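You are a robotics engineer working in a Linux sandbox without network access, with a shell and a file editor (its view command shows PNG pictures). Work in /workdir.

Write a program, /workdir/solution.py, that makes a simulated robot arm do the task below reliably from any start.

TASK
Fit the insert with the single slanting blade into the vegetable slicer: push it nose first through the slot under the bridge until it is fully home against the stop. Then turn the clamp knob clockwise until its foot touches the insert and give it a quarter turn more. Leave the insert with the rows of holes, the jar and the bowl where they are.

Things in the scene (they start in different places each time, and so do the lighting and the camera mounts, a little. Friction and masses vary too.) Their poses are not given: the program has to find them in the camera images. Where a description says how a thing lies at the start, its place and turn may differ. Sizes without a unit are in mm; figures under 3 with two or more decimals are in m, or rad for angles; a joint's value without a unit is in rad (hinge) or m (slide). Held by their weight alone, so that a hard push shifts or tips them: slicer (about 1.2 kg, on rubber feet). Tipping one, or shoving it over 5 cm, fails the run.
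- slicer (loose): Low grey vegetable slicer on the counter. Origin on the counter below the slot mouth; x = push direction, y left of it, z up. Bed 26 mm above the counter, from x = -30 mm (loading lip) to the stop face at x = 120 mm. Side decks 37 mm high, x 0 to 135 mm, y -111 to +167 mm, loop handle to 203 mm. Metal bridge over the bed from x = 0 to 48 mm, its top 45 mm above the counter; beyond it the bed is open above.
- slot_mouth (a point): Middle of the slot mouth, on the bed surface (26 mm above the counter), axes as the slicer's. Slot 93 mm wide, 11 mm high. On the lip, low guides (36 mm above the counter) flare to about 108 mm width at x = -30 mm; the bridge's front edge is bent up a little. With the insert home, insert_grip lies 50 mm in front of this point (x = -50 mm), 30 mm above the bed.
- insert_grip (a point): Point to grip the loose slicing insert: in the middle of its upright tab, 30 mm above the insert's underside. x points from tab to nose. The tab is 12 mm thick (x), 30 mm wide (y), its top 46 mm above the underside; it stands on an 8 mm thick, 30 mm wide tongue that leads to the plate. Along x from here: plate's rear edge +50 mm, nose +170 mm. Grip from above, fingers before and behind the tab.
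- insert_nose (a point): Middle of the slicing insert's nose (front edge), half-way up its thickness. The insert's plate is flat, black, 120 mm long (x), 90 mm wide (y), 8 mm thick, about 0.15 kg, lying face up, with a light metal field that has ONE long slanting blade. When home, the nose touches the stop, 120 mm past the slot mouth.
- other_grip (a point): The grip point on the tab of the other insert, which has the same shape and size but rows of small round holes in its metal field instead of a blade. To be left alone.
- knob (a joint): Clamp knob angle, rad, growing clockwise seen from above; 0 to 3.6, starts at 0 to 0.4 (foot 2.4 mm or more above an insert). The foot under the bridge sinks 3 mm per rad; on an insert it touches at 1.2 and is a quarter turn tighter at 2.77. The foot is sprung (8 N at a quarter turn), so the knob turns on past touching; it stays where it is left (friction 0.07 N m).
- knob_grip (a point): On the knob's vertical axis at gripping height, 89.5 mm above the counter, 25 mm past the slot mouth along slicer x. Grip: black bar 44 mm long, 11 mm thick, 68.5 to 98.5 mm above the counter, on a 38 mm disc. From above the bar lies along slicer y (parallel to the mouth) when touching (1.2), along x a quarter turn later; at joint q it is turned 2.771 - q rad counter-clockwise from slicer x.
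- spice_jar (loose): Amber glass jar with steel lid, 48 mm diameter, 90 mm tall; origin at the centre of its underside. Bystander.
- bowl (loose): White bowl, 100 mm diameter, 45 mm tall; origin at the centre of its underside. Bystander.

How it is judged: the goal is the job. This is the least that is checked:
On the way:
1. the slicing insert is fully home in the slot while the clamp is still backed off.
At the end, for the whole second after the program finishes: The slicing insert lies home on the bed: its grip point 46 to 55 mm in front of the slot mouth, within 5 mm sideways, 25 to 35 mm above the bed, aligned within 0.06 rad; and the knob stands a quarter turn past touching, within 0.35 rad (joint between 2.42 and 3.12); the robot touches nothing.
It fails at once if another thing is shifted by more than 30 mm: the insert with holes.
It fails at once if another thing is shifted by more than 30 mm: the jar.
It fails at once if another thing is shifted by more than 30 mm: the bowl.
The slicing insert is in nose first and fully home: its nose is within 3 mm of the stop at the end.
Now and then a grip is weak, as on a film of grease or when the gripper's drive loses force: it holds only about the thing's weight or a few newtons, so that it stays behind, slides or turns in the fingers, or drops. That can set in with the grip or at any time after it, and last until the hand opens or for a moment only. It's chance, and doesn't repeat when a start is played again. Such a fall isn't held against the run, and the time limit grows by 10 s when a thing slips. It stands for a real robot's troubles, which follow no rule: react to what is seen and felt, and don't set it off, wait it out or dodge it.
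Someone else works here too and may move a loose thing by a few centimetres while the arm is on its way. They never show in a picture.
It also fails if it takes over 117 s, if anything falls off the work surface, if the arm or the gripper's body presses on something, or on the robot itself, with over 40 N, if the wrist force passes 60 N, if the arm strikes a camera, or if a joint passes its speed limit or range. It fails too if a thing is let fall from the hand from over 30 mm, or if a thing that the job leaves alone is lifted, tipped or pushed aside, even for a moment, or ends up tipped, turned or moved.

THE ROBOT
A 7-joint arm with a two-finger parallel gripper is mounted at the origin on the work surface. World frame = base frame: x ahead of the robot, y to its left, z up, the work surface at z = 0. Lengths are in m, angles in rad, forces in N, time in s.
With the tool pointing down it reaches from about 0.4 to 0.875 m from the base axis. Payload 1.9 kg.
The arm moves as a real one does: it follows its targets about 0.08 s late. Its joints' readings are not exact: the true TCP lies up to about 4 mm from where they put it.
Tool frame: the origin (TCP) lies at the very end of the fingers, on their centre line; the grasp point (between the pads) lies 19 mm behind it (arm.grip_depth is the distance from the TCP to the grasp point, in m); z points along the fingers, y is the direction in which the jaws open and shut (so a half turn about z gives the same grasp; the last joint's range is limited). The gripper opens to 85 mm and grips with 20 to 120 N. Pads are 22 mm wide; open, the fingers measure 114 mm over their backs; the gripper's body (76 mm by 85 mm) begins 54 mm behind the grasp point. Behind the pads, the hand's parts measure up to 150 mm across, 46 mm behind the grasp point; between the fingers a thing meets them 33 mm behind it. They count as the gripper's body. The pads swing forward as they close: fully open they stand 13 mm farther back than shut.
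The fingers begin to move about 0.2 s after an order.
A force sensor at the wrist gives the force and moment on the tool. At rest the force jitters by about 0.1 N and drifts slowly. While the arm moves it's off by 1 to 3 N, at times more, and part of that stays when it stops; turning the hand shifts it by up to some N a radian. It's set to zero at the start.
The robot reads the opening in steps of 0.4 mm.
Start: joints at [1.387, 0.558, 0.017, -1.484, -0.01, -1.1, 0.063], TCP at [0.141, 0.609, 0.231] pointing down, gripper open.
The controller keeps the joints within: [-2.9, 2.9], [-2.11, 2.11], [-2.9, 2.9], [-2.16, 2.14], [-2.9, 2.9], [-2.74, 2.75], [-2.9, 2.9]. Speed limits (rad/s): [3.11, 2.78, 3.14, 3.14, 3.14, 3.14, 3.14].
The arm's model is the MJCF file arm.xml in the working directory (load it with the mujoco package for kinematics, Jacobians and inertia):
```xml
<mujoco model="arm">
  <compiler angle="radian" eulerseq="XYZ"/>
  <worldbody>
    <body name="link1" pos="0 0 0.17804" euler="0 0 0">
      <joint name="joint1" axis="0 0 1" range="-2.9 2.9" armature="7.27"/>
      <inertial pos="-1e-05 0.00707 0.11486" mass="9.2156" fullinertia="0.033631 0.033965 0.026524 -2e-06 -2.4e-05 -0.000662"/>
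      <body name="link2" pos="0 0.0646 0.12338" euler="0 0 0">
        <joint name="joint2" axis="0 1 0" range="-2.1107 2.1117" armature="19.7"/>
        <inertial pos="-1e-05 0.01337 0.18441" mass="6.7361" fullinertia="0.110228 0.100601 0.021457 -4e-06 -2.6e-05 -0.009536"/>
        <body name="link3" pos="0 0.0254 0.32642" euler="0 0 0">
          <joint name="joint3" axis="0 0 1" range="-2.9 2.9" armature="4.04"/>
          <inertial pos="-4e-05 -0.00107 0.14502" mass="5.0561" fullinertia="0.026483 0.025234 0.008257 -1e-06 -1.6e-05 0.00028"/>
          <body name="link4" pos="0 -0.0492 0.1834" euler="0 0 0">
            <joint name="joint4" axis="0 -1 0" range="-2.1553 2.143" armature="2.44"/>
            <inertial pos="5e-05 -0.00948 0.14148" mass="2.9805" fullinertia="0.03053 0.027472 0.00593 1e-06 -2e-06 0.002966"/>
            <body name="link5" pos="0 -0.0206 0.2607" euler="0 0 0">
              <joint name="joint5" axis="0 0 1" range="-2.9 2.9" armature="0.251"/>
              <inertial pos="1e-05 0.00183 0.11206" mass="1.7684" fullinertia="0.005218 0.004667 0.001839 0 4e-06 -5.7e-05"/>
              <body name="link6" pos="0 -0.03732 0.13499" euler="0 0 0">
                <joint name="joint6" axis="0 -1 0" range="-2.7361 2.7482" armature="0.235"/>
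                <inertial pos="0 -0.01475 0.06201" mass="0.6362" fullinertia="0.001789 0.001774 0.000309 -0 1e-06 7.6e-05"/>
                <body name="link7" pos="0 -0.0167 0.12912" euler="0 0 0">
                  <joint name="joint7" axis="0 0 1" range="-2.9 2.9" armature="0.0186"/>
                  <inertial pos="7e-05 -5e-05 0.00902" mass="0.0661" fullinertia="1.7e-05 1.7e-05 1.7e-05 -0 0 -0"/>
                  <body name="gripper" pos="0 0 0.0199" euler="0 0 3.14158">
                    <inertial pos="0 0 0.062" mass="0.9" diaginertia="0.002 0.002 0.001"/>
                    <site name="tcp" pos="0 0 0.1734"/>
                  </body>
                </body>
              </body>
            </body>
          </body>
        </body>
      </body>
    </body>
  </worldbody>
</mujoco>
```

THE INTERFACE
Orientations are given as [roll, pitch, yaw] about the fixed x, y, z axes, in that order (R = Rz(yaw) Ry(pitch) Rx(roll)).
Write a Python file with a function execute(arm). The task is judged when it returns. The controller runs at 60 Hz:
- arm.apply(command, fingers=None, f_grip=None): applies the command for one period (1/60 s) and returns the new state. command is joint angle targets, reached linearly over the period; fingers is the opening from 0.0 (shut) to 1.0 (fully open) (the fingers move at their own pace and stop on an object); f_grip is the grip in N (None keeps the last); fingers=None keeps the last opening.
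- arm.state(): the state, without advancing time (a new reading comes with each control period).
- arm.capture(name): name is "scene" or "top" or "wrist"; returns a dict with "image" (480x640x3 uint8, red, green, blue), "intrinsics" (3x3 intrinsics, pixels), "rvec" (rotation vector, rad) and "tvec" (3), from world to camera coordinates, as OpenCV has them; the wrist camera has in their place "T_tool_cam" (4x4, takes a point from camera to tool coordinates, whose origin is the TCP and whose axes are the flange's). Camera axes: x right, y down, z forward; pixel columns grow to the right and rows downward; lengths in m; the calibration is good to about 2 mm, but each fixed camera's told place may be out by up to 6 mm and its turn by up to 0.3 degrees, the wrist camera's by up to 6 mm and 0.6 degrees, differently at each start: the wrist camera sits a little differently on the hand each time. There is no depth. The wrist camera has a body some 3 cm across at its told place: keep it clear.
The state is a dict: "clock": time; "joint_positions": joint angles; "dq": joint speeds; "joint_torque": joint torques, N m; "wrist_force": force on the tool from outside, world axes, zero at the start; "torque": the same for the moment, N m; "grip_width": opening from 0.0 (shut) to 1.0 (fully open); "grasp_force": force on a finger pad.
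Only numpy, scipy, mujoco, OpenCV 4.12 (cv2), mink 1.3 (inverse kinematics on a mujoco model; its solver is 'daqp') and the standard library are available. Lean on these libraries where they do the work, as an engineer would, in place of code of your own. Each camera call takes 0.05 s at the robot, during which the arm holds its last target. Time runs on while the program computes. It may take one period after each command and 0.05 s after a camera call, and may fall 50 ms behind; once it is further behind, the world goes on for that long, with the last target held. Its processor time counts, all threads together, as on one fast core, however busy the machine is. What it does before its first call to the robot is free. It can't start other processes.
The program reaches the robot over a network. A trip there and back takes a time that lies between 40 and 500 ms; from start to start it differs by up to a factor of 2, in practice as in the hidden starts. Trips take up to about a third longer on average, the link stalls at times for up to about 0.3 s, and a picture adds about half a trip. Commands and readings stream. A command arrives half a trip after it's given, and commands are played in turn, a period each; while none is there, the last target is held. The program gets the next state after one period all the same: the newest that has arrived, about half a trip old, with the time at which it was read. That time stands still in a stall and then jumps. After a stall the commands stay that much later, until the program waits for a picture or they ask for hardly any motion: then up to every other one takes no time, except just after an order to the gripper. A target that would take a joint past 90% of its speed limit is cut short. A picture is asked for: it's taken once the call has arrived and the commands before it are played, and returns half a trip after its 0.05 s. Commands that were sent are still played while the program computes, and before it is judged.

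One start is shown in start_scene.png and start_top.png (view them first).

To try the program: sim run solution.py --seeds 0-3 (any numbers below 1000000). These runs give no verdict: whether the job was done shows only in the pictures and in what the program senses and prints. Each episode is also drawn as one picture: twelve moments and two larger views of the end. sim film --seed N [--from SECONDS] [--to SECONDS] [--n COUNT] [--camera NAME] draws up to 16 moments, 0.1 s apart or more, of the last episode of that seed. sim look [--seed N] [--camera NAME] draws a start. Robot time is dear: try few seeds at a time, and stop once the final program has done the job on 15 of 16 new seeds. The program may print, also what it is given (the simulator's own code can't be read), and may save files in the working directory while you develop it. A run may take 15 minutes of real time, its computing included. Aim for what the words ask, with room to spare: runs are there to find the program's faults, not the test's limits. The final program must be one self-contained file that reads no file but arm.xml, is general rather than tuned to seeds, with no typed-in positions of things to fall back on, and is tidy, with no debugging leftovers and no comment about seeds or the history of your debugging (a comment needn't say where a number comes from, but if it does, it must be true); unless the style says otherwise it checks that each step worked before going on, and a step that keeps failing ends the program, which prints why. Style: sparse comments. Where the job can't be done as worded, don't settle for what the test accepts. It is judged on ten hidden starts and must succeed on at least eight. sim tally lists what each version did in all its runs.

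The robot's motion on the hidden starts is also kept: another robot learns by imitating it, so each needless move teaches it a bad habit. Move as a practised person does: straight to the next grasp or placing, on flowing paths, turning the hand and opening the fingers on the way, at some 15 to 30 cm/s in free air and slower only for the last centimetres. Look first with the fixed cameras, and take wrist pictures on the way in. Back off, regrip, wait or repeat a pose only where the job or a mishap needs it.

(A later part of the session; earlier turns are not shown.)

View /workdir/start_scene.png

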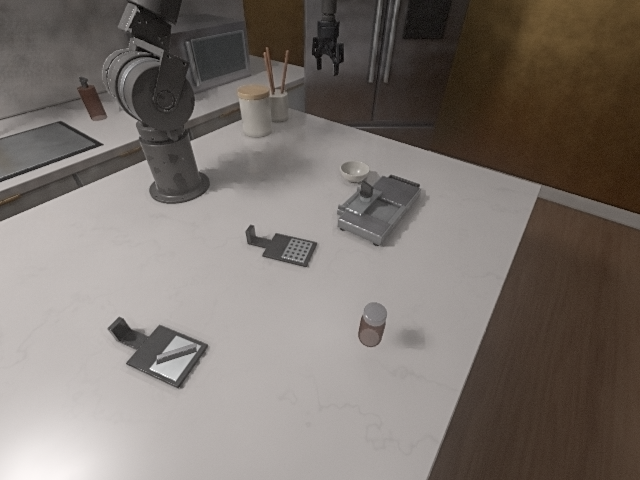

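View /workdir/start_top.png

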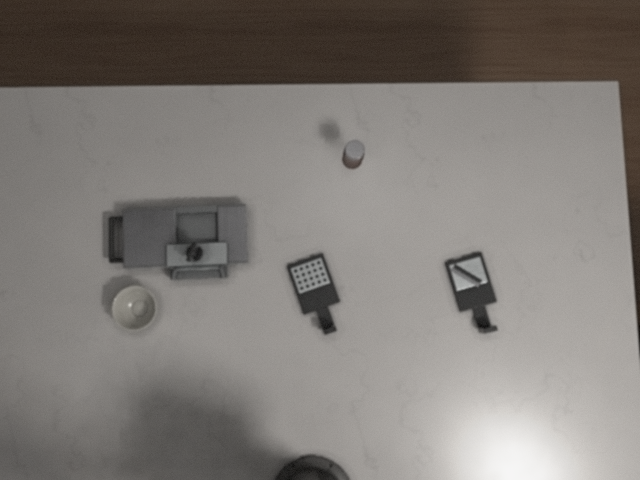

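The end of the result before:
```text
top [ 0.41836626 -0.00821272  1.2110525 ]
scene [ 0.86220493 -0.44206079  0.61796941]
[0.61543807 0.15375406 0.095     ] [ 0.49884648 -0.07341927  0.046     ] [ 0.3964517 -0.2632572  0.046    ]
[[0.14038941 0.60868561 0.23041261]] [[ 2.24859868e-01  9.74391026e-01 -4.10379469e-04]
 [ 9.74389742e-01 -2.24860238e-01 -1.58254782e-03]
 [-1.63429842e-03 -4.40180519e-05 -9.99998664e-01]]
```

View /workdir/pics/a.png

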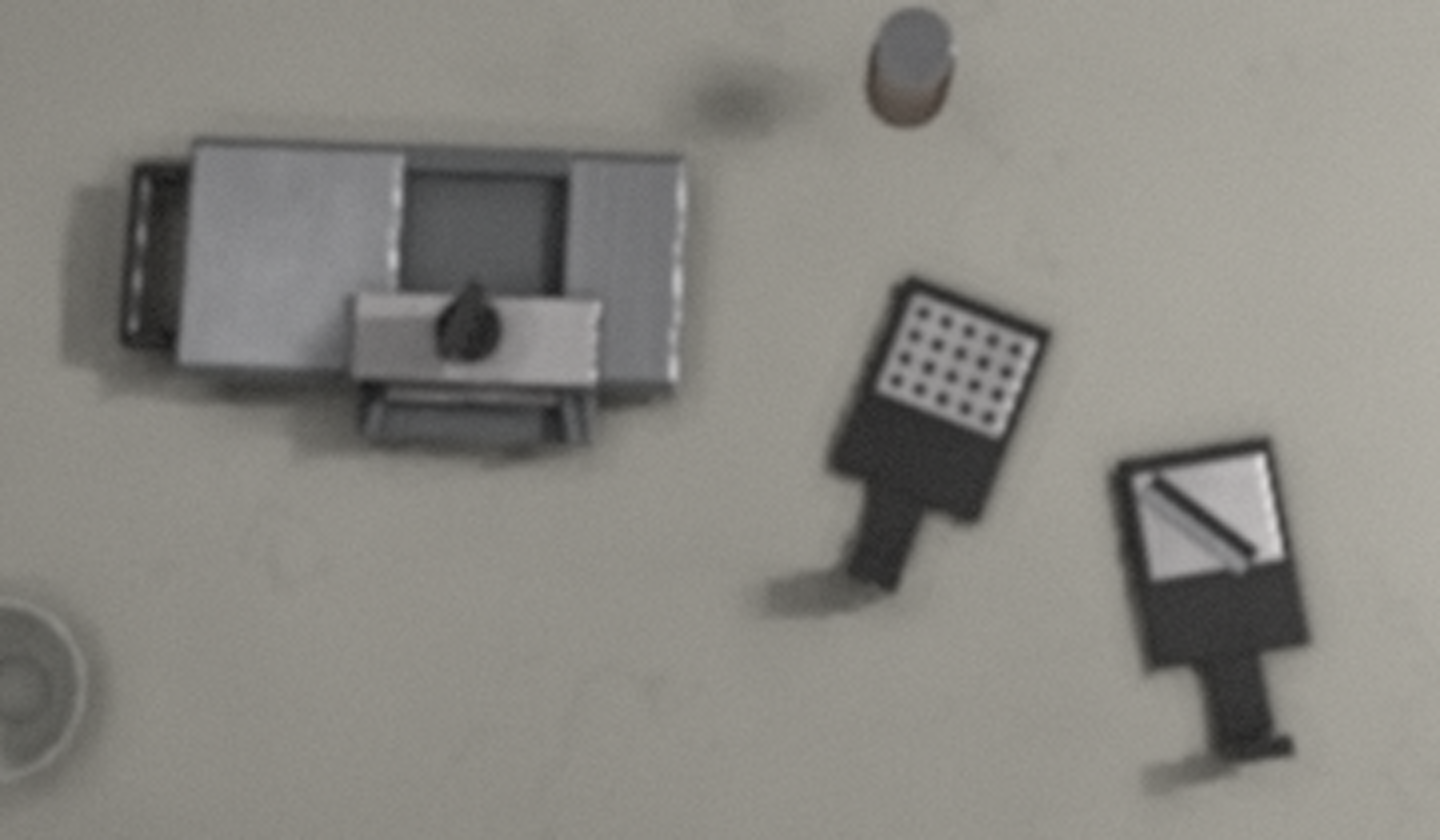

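```bash
cd /workdir; cat > dev/survey.py <<'E'
import pickle, numpy as np, mujoco, mink
from scipy.spatial.transform import Rotation as Ro
m=mujoco.MjModel.from_xml_path('arm.xml'); cfg=mink.Configuration(m)
ft=mink.FrameTask('tcp','site',1.0,0.3); pt=mink.PostureTask(m,1e-3)
def pose(p,yaw):
    T=np.eye(4);T[:3,:3]=Ro.from_euler('xyz',[np.pi,0,yaw]).as_matrix();T[:3,3]=p;return T
def ik(T,q):
    cfg.update(q);ft.set_target(mink.SE3.from_matrix(T));qq=q.copy();qq[2]=0;qq[4]=0;pt.set_target(qq)
    for i in range(3): cfg.integrate_inplace(mink.solve_ik(cfg,[ft,pt],1,'daqp',1e-8),1)
    return cfg.q.copy()
def execute(arm):
    s=arm.state();q=s['joint_positions'].copy();cur=np.array([.1404,.6087,.2304,1.344]);out=[]
    def go(t,T,f=None):
        nonlocal q,cur
        t=np.array(t);n=int(T*60)
        for i in range(1,n+13):
            u=min(1,i/n);u=u**3*(10-15*u+6*u*u);x=cur+(t-cur)*u;q=ik(pose(x[:3],x[3]),q);arm.apply(q,fingers=f)
        cur=t
    def snap(names=('wrist',)):
        d={n:arm.capture(n) for n in names};d['s']=arm.state();out.append(d);print(np.round(cur,3),np.round(q,2),np.round(d['s']['joint_positions']-q,4),d['s']['wrist_force'].round(2),d['s']['grip_width'])
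    snap(('top','scene','wrist'))
    go([.60,.20,.25,1.57],2.5,.5);snap()
    go([.615,.154,.14,1.57],1);snap()
    go([.615,.154,.14,2.6],1);snap()
    go([.56,.154,.14,3.14],1);snap()
    go([.62,.2,.16,0],2.5);snap()
    go([.55,.154,.12,1.57],1.5);snap()
    go([.42,.154,.08,1.57],1.2);snap(('top','scene','wrist'))
    go([.47,-.25,.16,1.7],2);snap()
    go([.40,-.263,.09,1.7],1);snap()
    go([.48,-.25,.09,1.7],1,1.0);snap()
    go([.48,-.25,.12,0.2],1.5,0.14);snap()
    pickle.dump(out,open('data/survey0.pkl','wb'))
E
sim run dev/survey.py --seeds 0; python -c "
import pickle,cv2,numpy as np
o=pickle.load(open('data/survey0.pkl','rb'))
ims=[d['wrist']['image'] for d in o[1:]]+[o[7]['top']['image']]
cv2.imwrite('pics/m.png',np.vstack([np.hstack(ims[i*3:i*3+3]) for i in range(4)])[:,:,::-1])
"
```

View /workdir/pics/m.png

```text
seed 0: ran (24.76 s, 0.2 s of it while the program computed)
  peaks (forces smoothed over 0.04 s; joint_speed as a share of its limit): {'wrist_N': 1.3, 'joint_speed': 0.73}
  printed:
    [0.14  0.609 0.23  1.344] [ 1.39  0.56  0.02 -1.48 -0.01 -1.1   0.06] [ 0.     -0.0014 -0.      0.      0.      0.     -0.    ] [-0.06 -0.16  0.03] 1.0008196721311473
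    [0.6  0.2  0.25 1.57] [ 0.38  0.56  0.   -1.43 -0.   -1.15 -1.19] [ 0.0005 -0.001  -0.0019 -0.0004  0.0007  0.0002 -0.0001] [-1.19  0.34 -0.09] 0.5004098360655737
    [0.615 0.154 0.14  1.57 ] [ 0.3   0.67 -0.   -1.55  0.   -0.92 -1.27] [-0.0006  0.0012 -0.0002  0.0005  0.0007 -0.0002 -0.    ] [-1.26  0.19 -0.07] 0.5004098360655737
    [0.615 0.154 0.14  2.6  ] [ 0.3   0.67  0.   -1.55 -0.   -0.92 -2.3 ] [-0.0017  0.0003  0.002  -0.0035 -0.0017  0.0009 -0.0001] [-5.77 -2.46  0.12] 0.5004098360655737
    [0.56  0.154 0.14  3.14 ] [ 0.33  0.59  0.   -1.71 -0.   -0.85 -2.81] [ 0.0001 -0.      0.0005  0.0015 -0.0006 -0.0003 -0.0001] [-6.36 -5.47  0.49] 0.5004098360655737
    [0.62 0.2  0.16 0.  ] [ 0.36  0.68 -0.   -1.47  0.   -0.99  0.36] [ 0.0016 -0.0004 -0.001  -0.0013  0.0015  0.0008 -0.0001] [ 4.05 -5.02 -0.21] 0.5004098360655737
    [0.55  0.154 0.12  1.57 ] [ 0.33  0.6   0.   -1.75 -0.   -0.79 -1.24] [ 0.0007  0.0008  0.0014  0.0019 -0.0022 -0.001   0.0003] [-1.16  0.11  0.14] 0.5004098360655737
    [0.42  0.154 0.08  1.57 ] [ 0.43  0.51 -0.   -2.11  0.   -0.52 -1.14] [ 0.     -0.0005 -0.0002 -0.0001  0.0018  0.0001 -0.    ] [-1.15 -0.08  0.05] 0.5004098360655737
    [ 0.47 -0.25  0.16  1.7 ] [-0.43  0.49  0.   -1.83 -0.   -0.83 -2.13] [ 0.0008 -0.0005  0.0012 -0.0007 -0.001   0.0003  0.    ] [-1.95  0.28  0.11] 0.5004098360655737
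    [ 0.4   -0.263  0.09   1.7  ] [-0.51  0.53 -0.   -2.02  0.   -0.59 -2.21] [-0.0006  0.0006  0.0012  0.0005 -0.001  -0.0002 -0.    ] [-1.98  0.25  0.02] 0.5004098360655737
    [ 0.48 -0.25  0.09  1.7 ] [-0.42  0.61  0.   -1.85 -0.   -0.68 -2.12] [ 0.0003  0.0006 -0.0003 -0.0002 -0.001   0.     -0.    ] [-2.18  0.11  0.16] 1.0008196721311473
    [ 0.48 -0.25  0.12  0.2 ] [-0.42  0.56 -0.   -1.83  0.   -0.75 -0.62] [ 0.001   0.0007 -0.001   0.0009  0.0021 -0.0001  0.0001] [ 3.93 -3.75 -0.02] 0.13975409836065572
seed 0 drawn, picture: /workdir/pics/film_3_0.png
1 run
```

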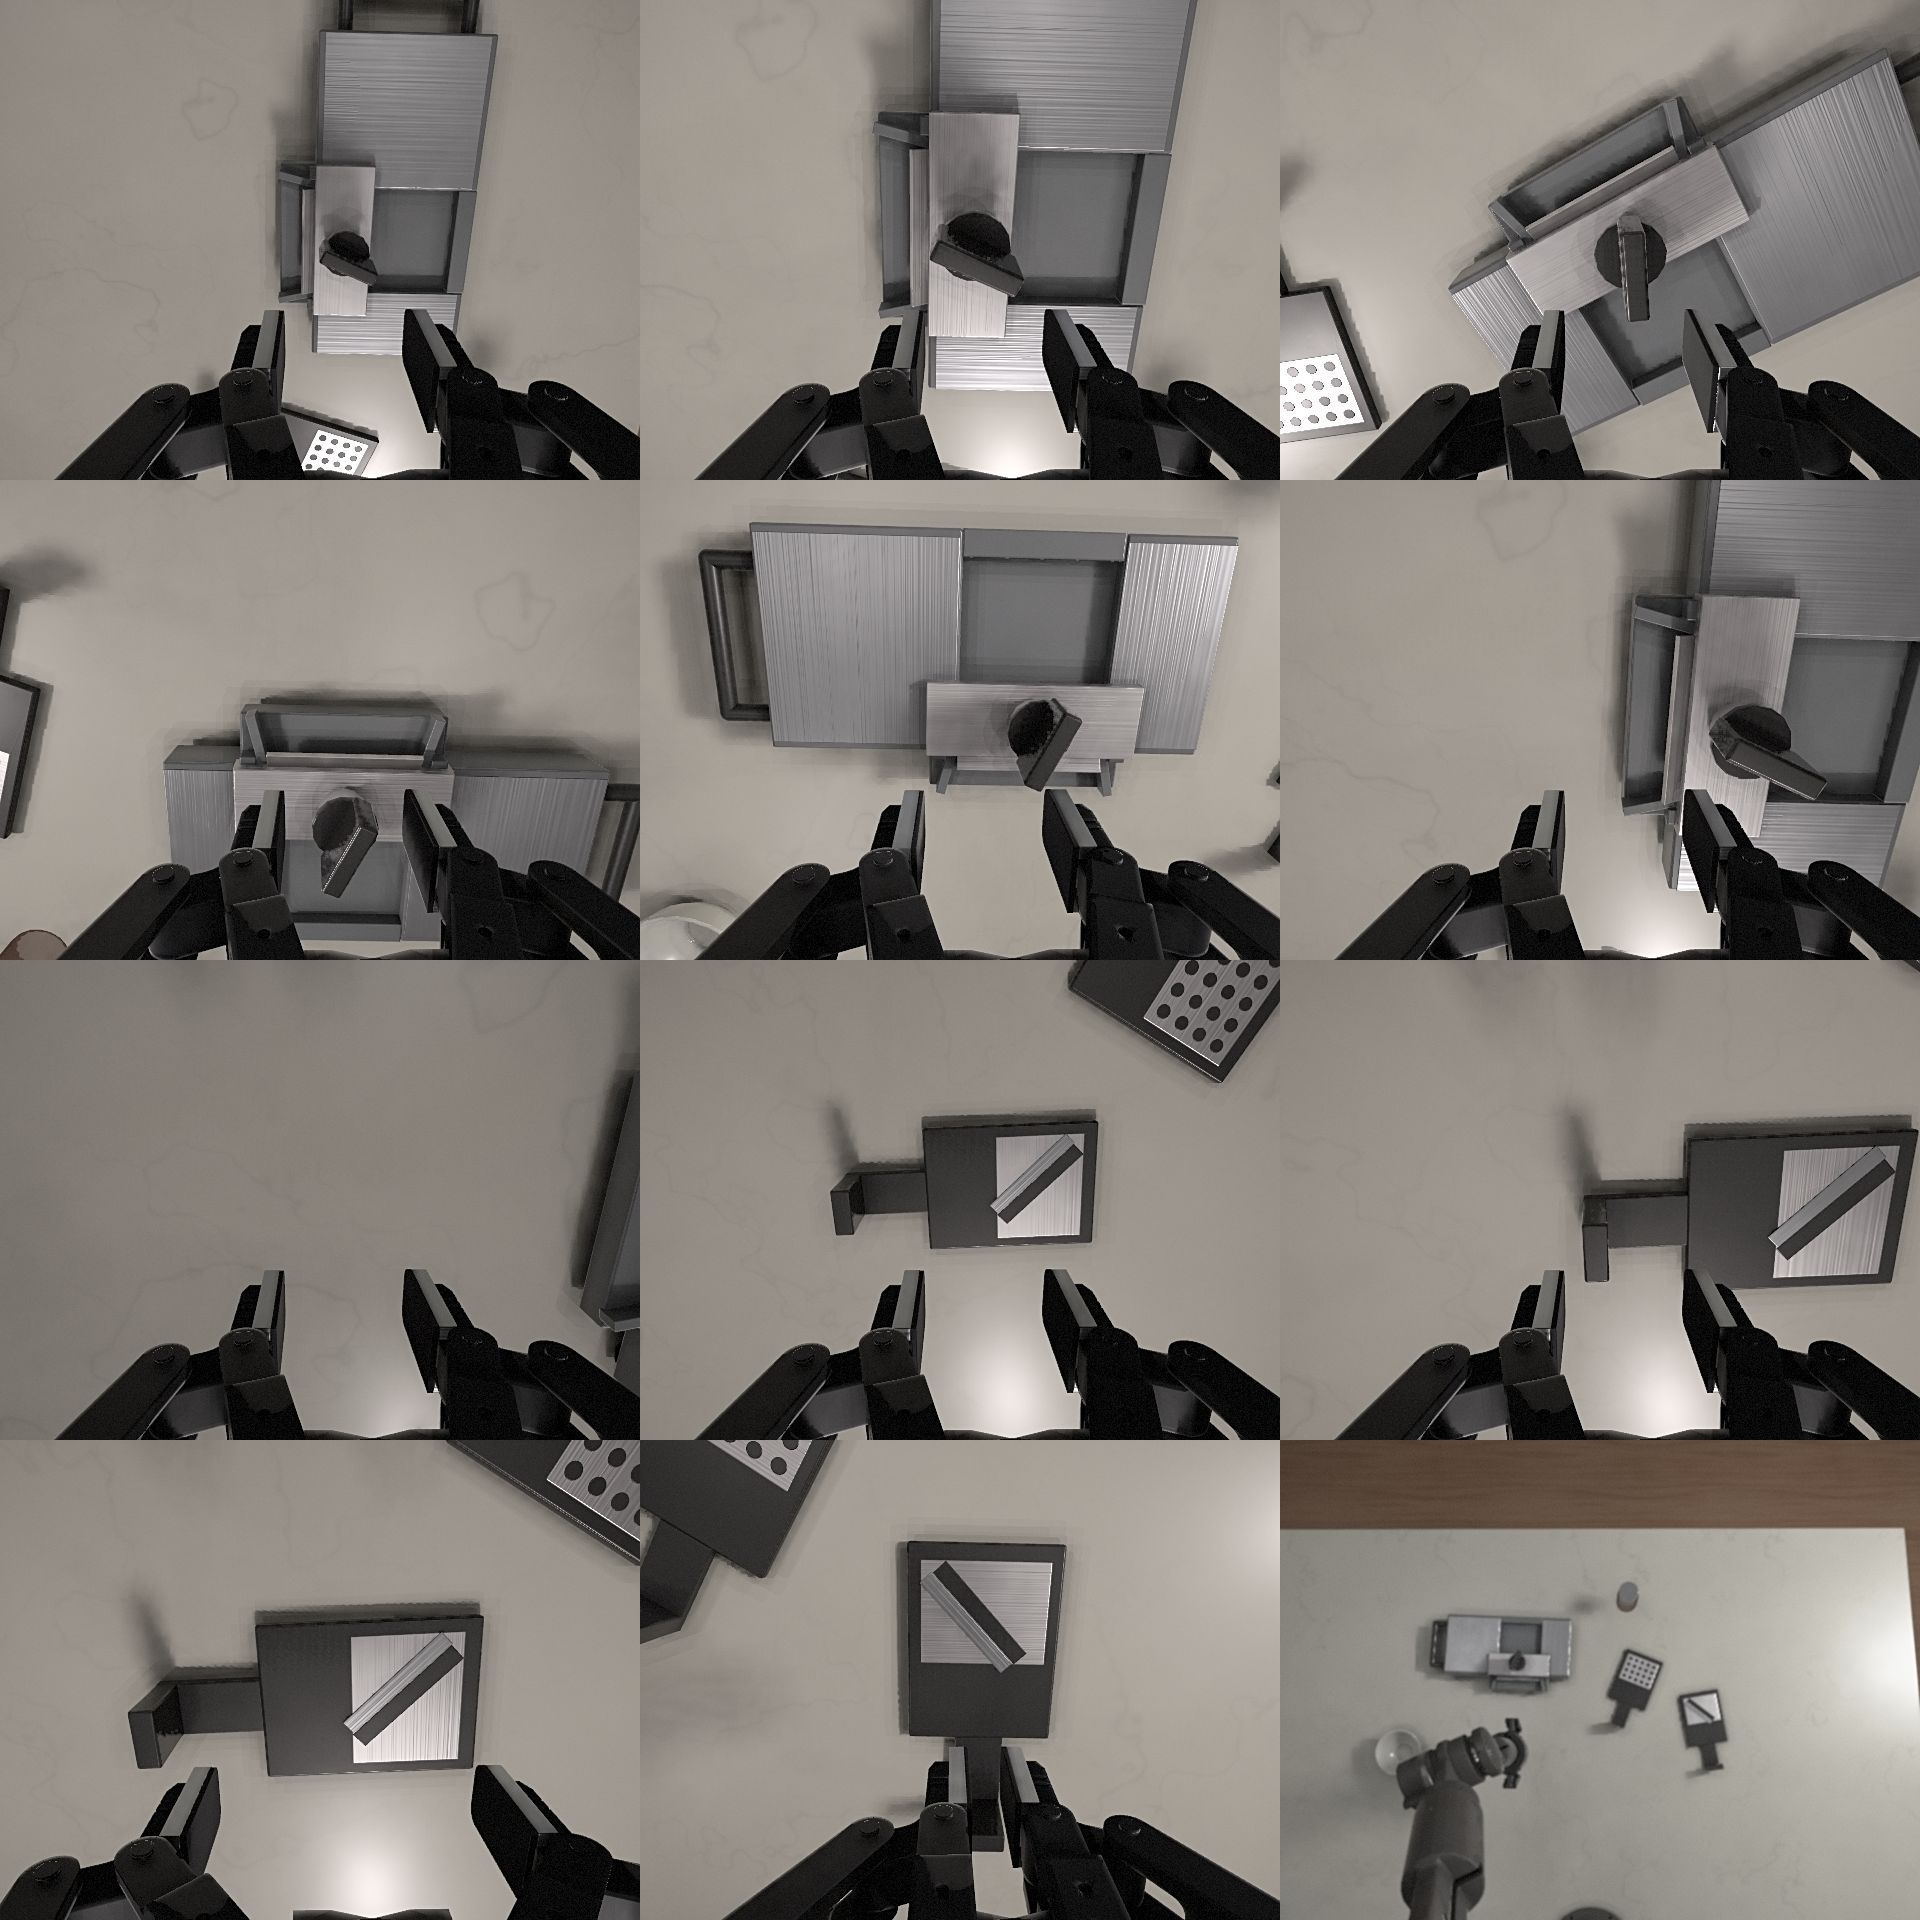

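```bash
cd /workdir; for s in 1 2 3 4 5; do sim look --seed $s --camera wrist; done; python -c "
import pickle,cv2,numpy as np
o=pickle.load(open('data/survey0.pkl','rb'))
def z(im,x0,y0,w,h,f,g=1): return cv2.resize((255*(im[y0:y0+h,x0:x0+w]/255.)**g).astype(np.uint8),None,fx=f,fy=f,interpolation=cv2.INTER_CUBIC)
a=z(o[4]['wrist']['image'],200,200,300,225,3,.7);b=z(o[6]['wrist']['image'],320,100,300,225,3,.7)
c=z(o[3]['wrist']['image'],180,80,300,225,3,.7);d=z(o[5]['wrist']['image'],240,110,300,225,3,.7)
cv2.imwrite('pics/a.png',np.vstack([np.hstack([a,b]),np.hstack([c,d])])[:,:,::-1])
ims=[o[0]['wrist']['image'][:,:,::-1]]+[cv2.imread(f'pics/look_{i}.png') for i in range(22,27)]
cv2.imwrite('pics/b.png',np.vstack([z(i,100,290,520,190,2,.6) for i in ims[:4]]))
"
```

View /workdir/pics/a.png

View /workdir/pics/b.png

```text
picture: /workdir/pics/look_22.png
picture: /workdir/pics/look_23.png
picture: /workdir/pics/look_24.png
picture: /workdir/pics/look_25.png
picture: /workdir/pics/look_26.png
```

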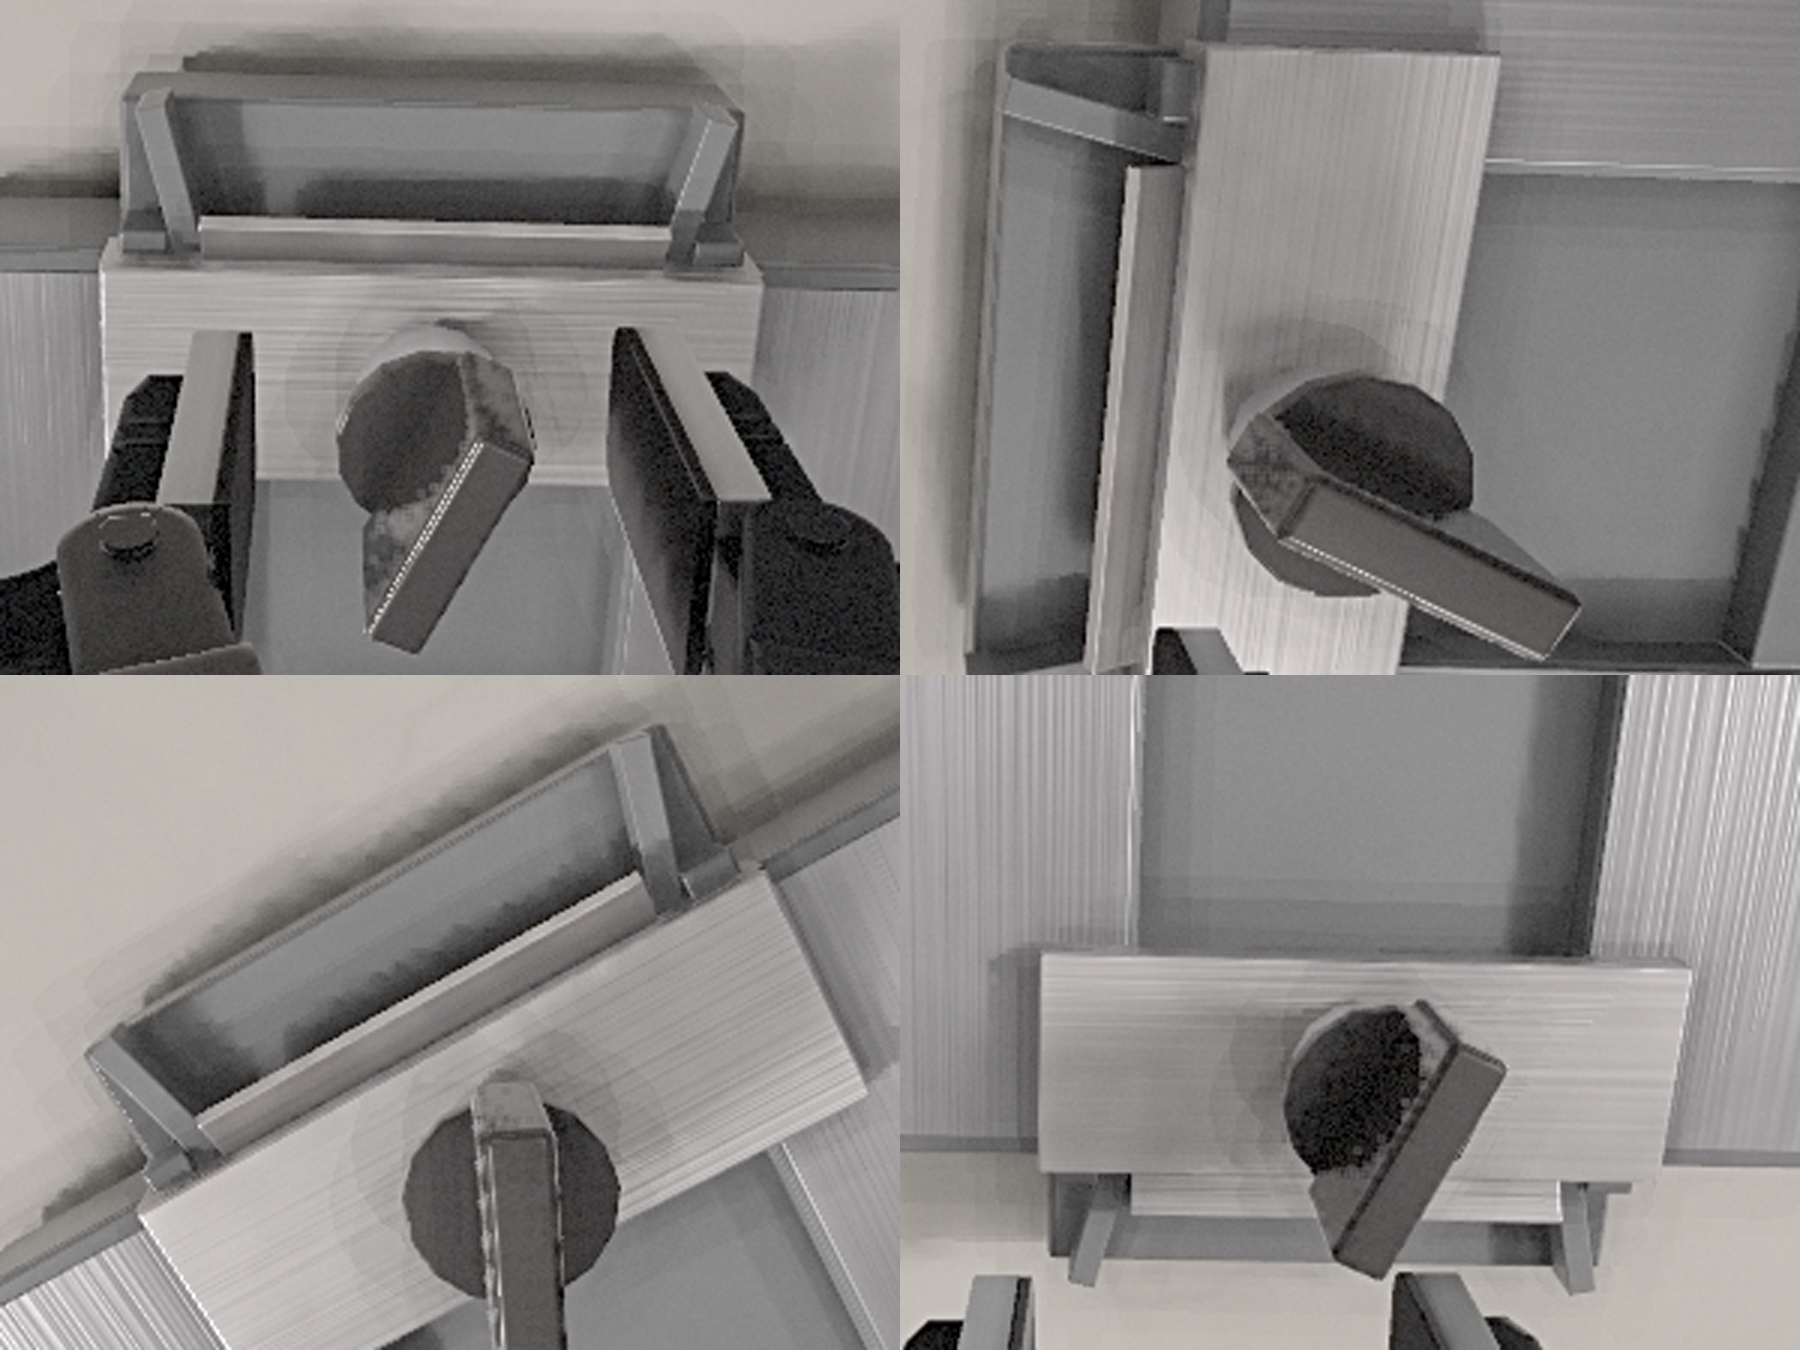

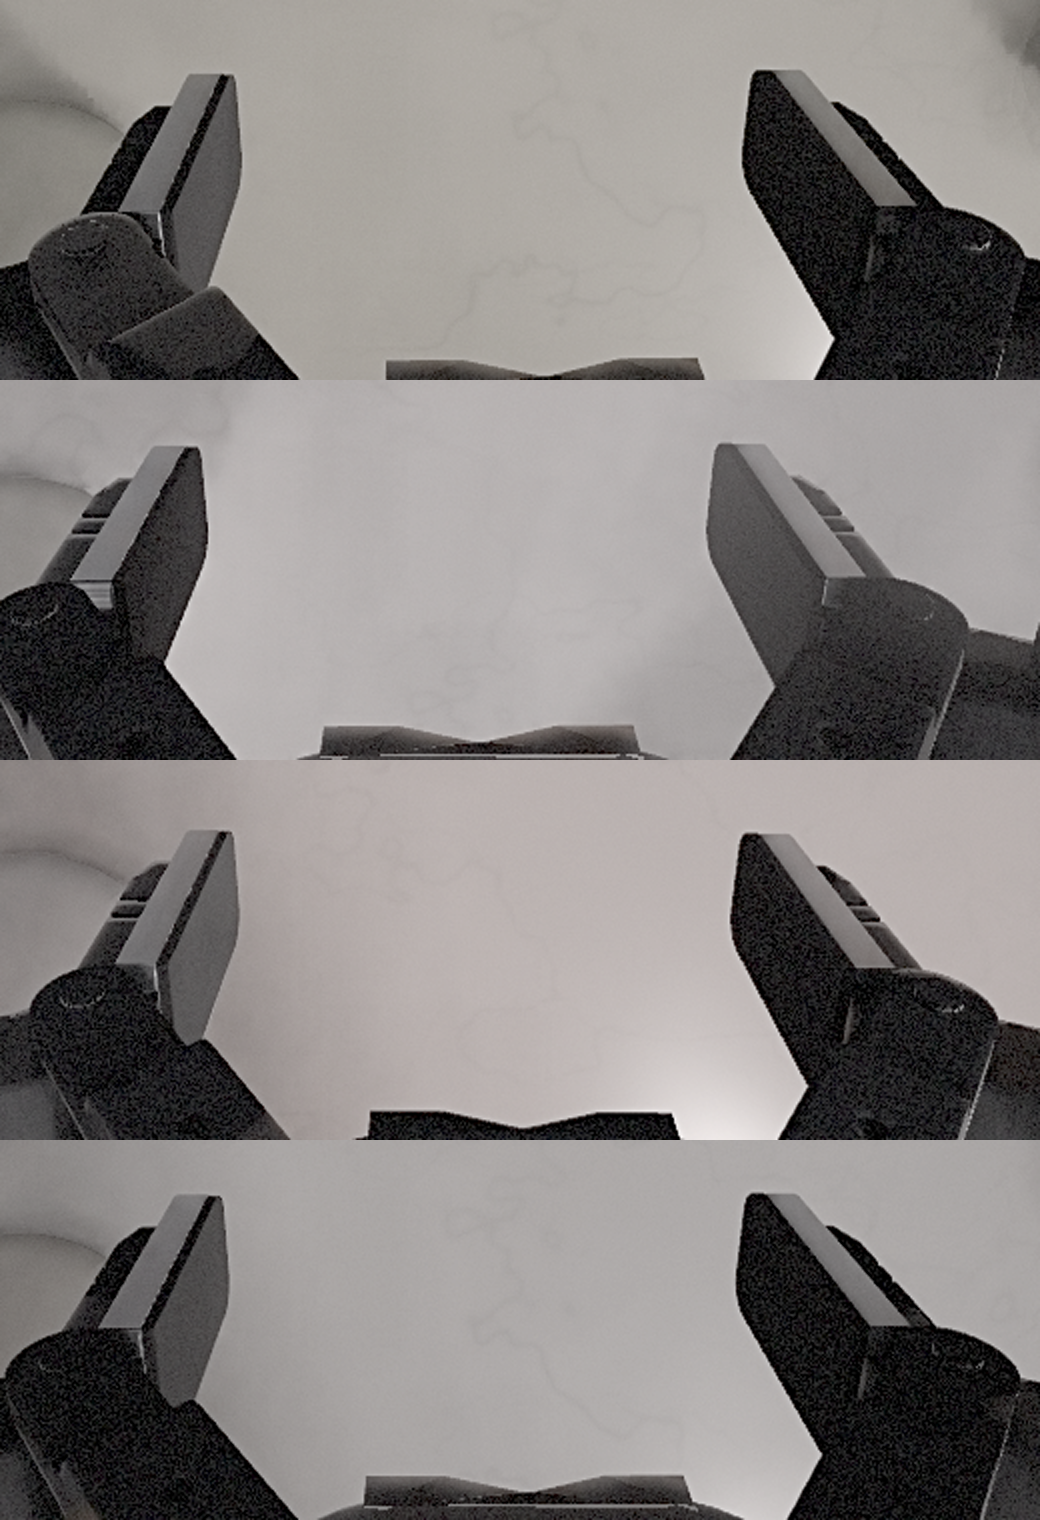

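```bash
cd /workdir; cat > dev/geo.py <<'E'
import pickle,cv2,numpy as np,mujoco
from scipy.spatial.transform import Rotation as Ro
from scipy.optimize import least_squares
m=mujoco.MjModel.from_xml_path('arm.xml');D=mujoco.MjData(m)
def fk(q):
    D.qpos[:]=q;mujoco.mj_kinematics(m,D);T=np.eye(4);T[:3,:3]=D.site_xmat.reshape(3,3);T[:3,3]=D.site_xpos[0];return T
def tw(x):
    T=np.eye(4);T[:3,:3]=Ro.from_rotvec(x[3:]).as_matrix();T[:3,3]=x[:3];return T
o=pickle.load(open('data/survey0.pkl','rb'))
K=np.array(o[0]['wrist']['intrinsics']);M0=np.array(o[0]['wrist']['T_tool_cam'])
def proj(Tc,P):
    p=(np.atleast_2d(P)-Tc[:3,3])@Tc[:3,:3];p=p@K.T;return p[:,:2]/p[:,2:]
# hand-picked corners: bridge top (4), knob bar top centre, deck corners
obs=[(5,'b0L',(240+(1041-900)/3,110+(1172-675)/3)),(5,'b1L',(240+(1043-900)/3,110+(953-675)/3)),(5,'b1R',(240+(1692-900)/3,110+(967-675)/3)),(5,'b0R',(240+(1662-900)/3,110+(1181-675)/3)),
(3,'b0R',(180+139/3,80+(1214-675)/3)),(3,'b0L',(180+765/3,80+(870-675)/3)),(3,'b1L',(180+865/3,80+(1092-675)/3)),
(4,'b0R',(200+105/3,200+268/3)),(4,'b0L',(200+762/3,200+285/3)),(6,'b0L',(320+300/3,100+49/3)),(6,'b1L',(320+598/3,100+56/3)),
(5,'dLf',(750.5-640,523-480)),(5,'dRf',(1238-640,538-480)),(5,'dLn',(774-640,746-480)),(5,'dRn',(1193-640,754-480)),
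(2,'b0L',(930-640,113)),(2,'b1L',(1019-640,115)),(2,'b0R',(930-640,336)),(2,'b1R',(1005-640,337)),(1,'dLf',(497,35)),(1,'dLn',(323,31))]
def pts(w): return dict(b0L=(0,w,45),b1L=(48,w,45),b0R=(0,-w,45),b1R=(48,-w,45),dLf=(135,167,37),dRf=(135,-111,37),dLn=(0,167,37),dRn=(0,-111,37))
def res(x):
    M=M0@tw(x[:6]);S=tw([x[6],x[7],0,0,0,x[8]]);P=pts(x[9]);r=[]
    for i,k,uv in obs: r+=list(proj(fk(o[i]['s']['joint_positions'])@M,S[:3,:3]@np.array(P[k])/1e3+S[:3,3])[0]-np.array(uv)+.33)
    return np.r_[r,x[:3]/.004,x[3:6]/.005]
r=least_squares(res,[0]*6+[.59,.154,0,65],x_scale=[.001]*9+[1],loss='soft_l1');x=r.x;print(x.round(4),r.fun.round(1))
M=M0@tw(x[:6]);S=tw([x[6],x[7],0,0,0,x[8]]);print(M.round(4))
def ortho(i,S,z,xr,yr,f=5):
    X,Y=np.meshgrid(np.arange(xr[0]*f,xr[1]*f)/f,np.arange(yr[1]*f,yr[0]*f,-1)/f);P=np.c_[X.ravel(),Y.ravel(),np.full(X.size,z)]/1e3@S[:3,:3].T+S[:3,3]
    uv=proj(fk(o[i]['s']['joint_positions'])@M,P).reshape(*X.shape,2).astype('f4');im=cv2.remap(o[i]['wrist']['image'],uv,None,cv2.INTER_CUBIC)
    im=(255*(im/255.)**.7).astype('u1')
    for a in range(xr[0],xr[1],10):
        for b in range(yr[0],yr[1],10): cv2.circle(im,((a-xr[0])*f,(yr[1]-b)*f),1 if a and b else 2,(255,0,0),-1)
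    return im[:,:,::-1]
cv2.imwrite('pics/a.png',np.hstack([ortho(5,S,37,(-40,150),(-120,210),4),ortho(4,S,26,(-40,40),(-120,210),4),ortho(4,S,36,(-40,40),(-120,210),4),ortho(2,S,98.5,(-10,60),(-120,210),4)]))
ob=[(11,(170,45),(908-640,1542-1440)),(11,(170,-45),(1065-640,1545-1440)),(11,(50,45),(910-640,1735-1440)),(11,(50,-45),(1049-640,1738-1440)),(10,(50,-45),(269,1776-1440)),(10,(170,-45),(472,1768-1440))]
def r2(x):
    I=tw([x[0],x[1],0,0,0,x[2]]);return np.concatenate([proj(fk(o[i]['s']['joint_positions'])@M,I[:3,:3]@np.r_[p,8]/1e3+I[:3,3])[0]-uv for i,p,uv in ob])
r=least_squares(r2,[.4,-.26,.1]);print(r.x,r.fun.round(1));I=tw([r.x[0],r.x[1],0,0,0,r.x[2]])
cv2.imwrite('pics/b.png',np.vstack([ortho(11,I,8,(-20,180),(-60,60),6),ortho(10,I,8,(-20,180),(-60,60),6)]))
im=cv2.resize(o[0]['wrist']['image'],None,fx=3,fy=3,interpolation=cv2.INTER_CUBIC)
for s in(-1,1):
  for x_ in(-11,11):
    for y in(42.5,50):
      for z in(-13,-50.5):
        cv2.circle(im,tuple((proj(M,np.array([x_,s*y,z])/1e3)[0]*3+1).round().astype(int)),2,(255,0,0),-1)
cv2.imwrite('pics/c.png',im[900:,400:1800,::-1])
E
python dev/geo.py
```

View /workdir/pics/a.png

View /workdir/pics/b.png

View /workdir/pics/c.png

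```text
[-2.00000e-03 -5.90000e-03 -2.40000e-03 -1.40000e-03  5.00000e-03
  5.80000e-03  5.90500e-01  1.62200e-01 -3.03000e-02  6.64494e+01] [ 0.  -0.6 -0.2 -0.3 -0.3  0.  -2.   0.6 -0.4  0.7 -2.2  1.3 -0.1  1.8
 -0.8  0.2 -0.2 -1.3  1.1 -1.  -0.4 -0.6  0.1  1.5  1.1 -0.   1.   1.2
  0.6  1.8  0.1 -0.9  1.8 -0.7 -1.  -1.6  1.1 -1.3  1.   0.7 -3.5  0.1
 -0.5 -1.5 -0.6 -0.3  1.   1.2]
[[-0.0056 -0.9524 -0.3047  0.0822]
 [ 1.     -0.0075  0.005  -0.0112]
 [-0.0071 -0.3046  0.9524 -0.1432]
 [ 0.      0.      0.      1.    ]]
[ 0.39208861 -0.27183387  0.17381838] [-1.4 -0.5  1.  -0.4 -0.7  0.6 -1.  -0.4 -0.8  1.9  0.1  0.4]
```

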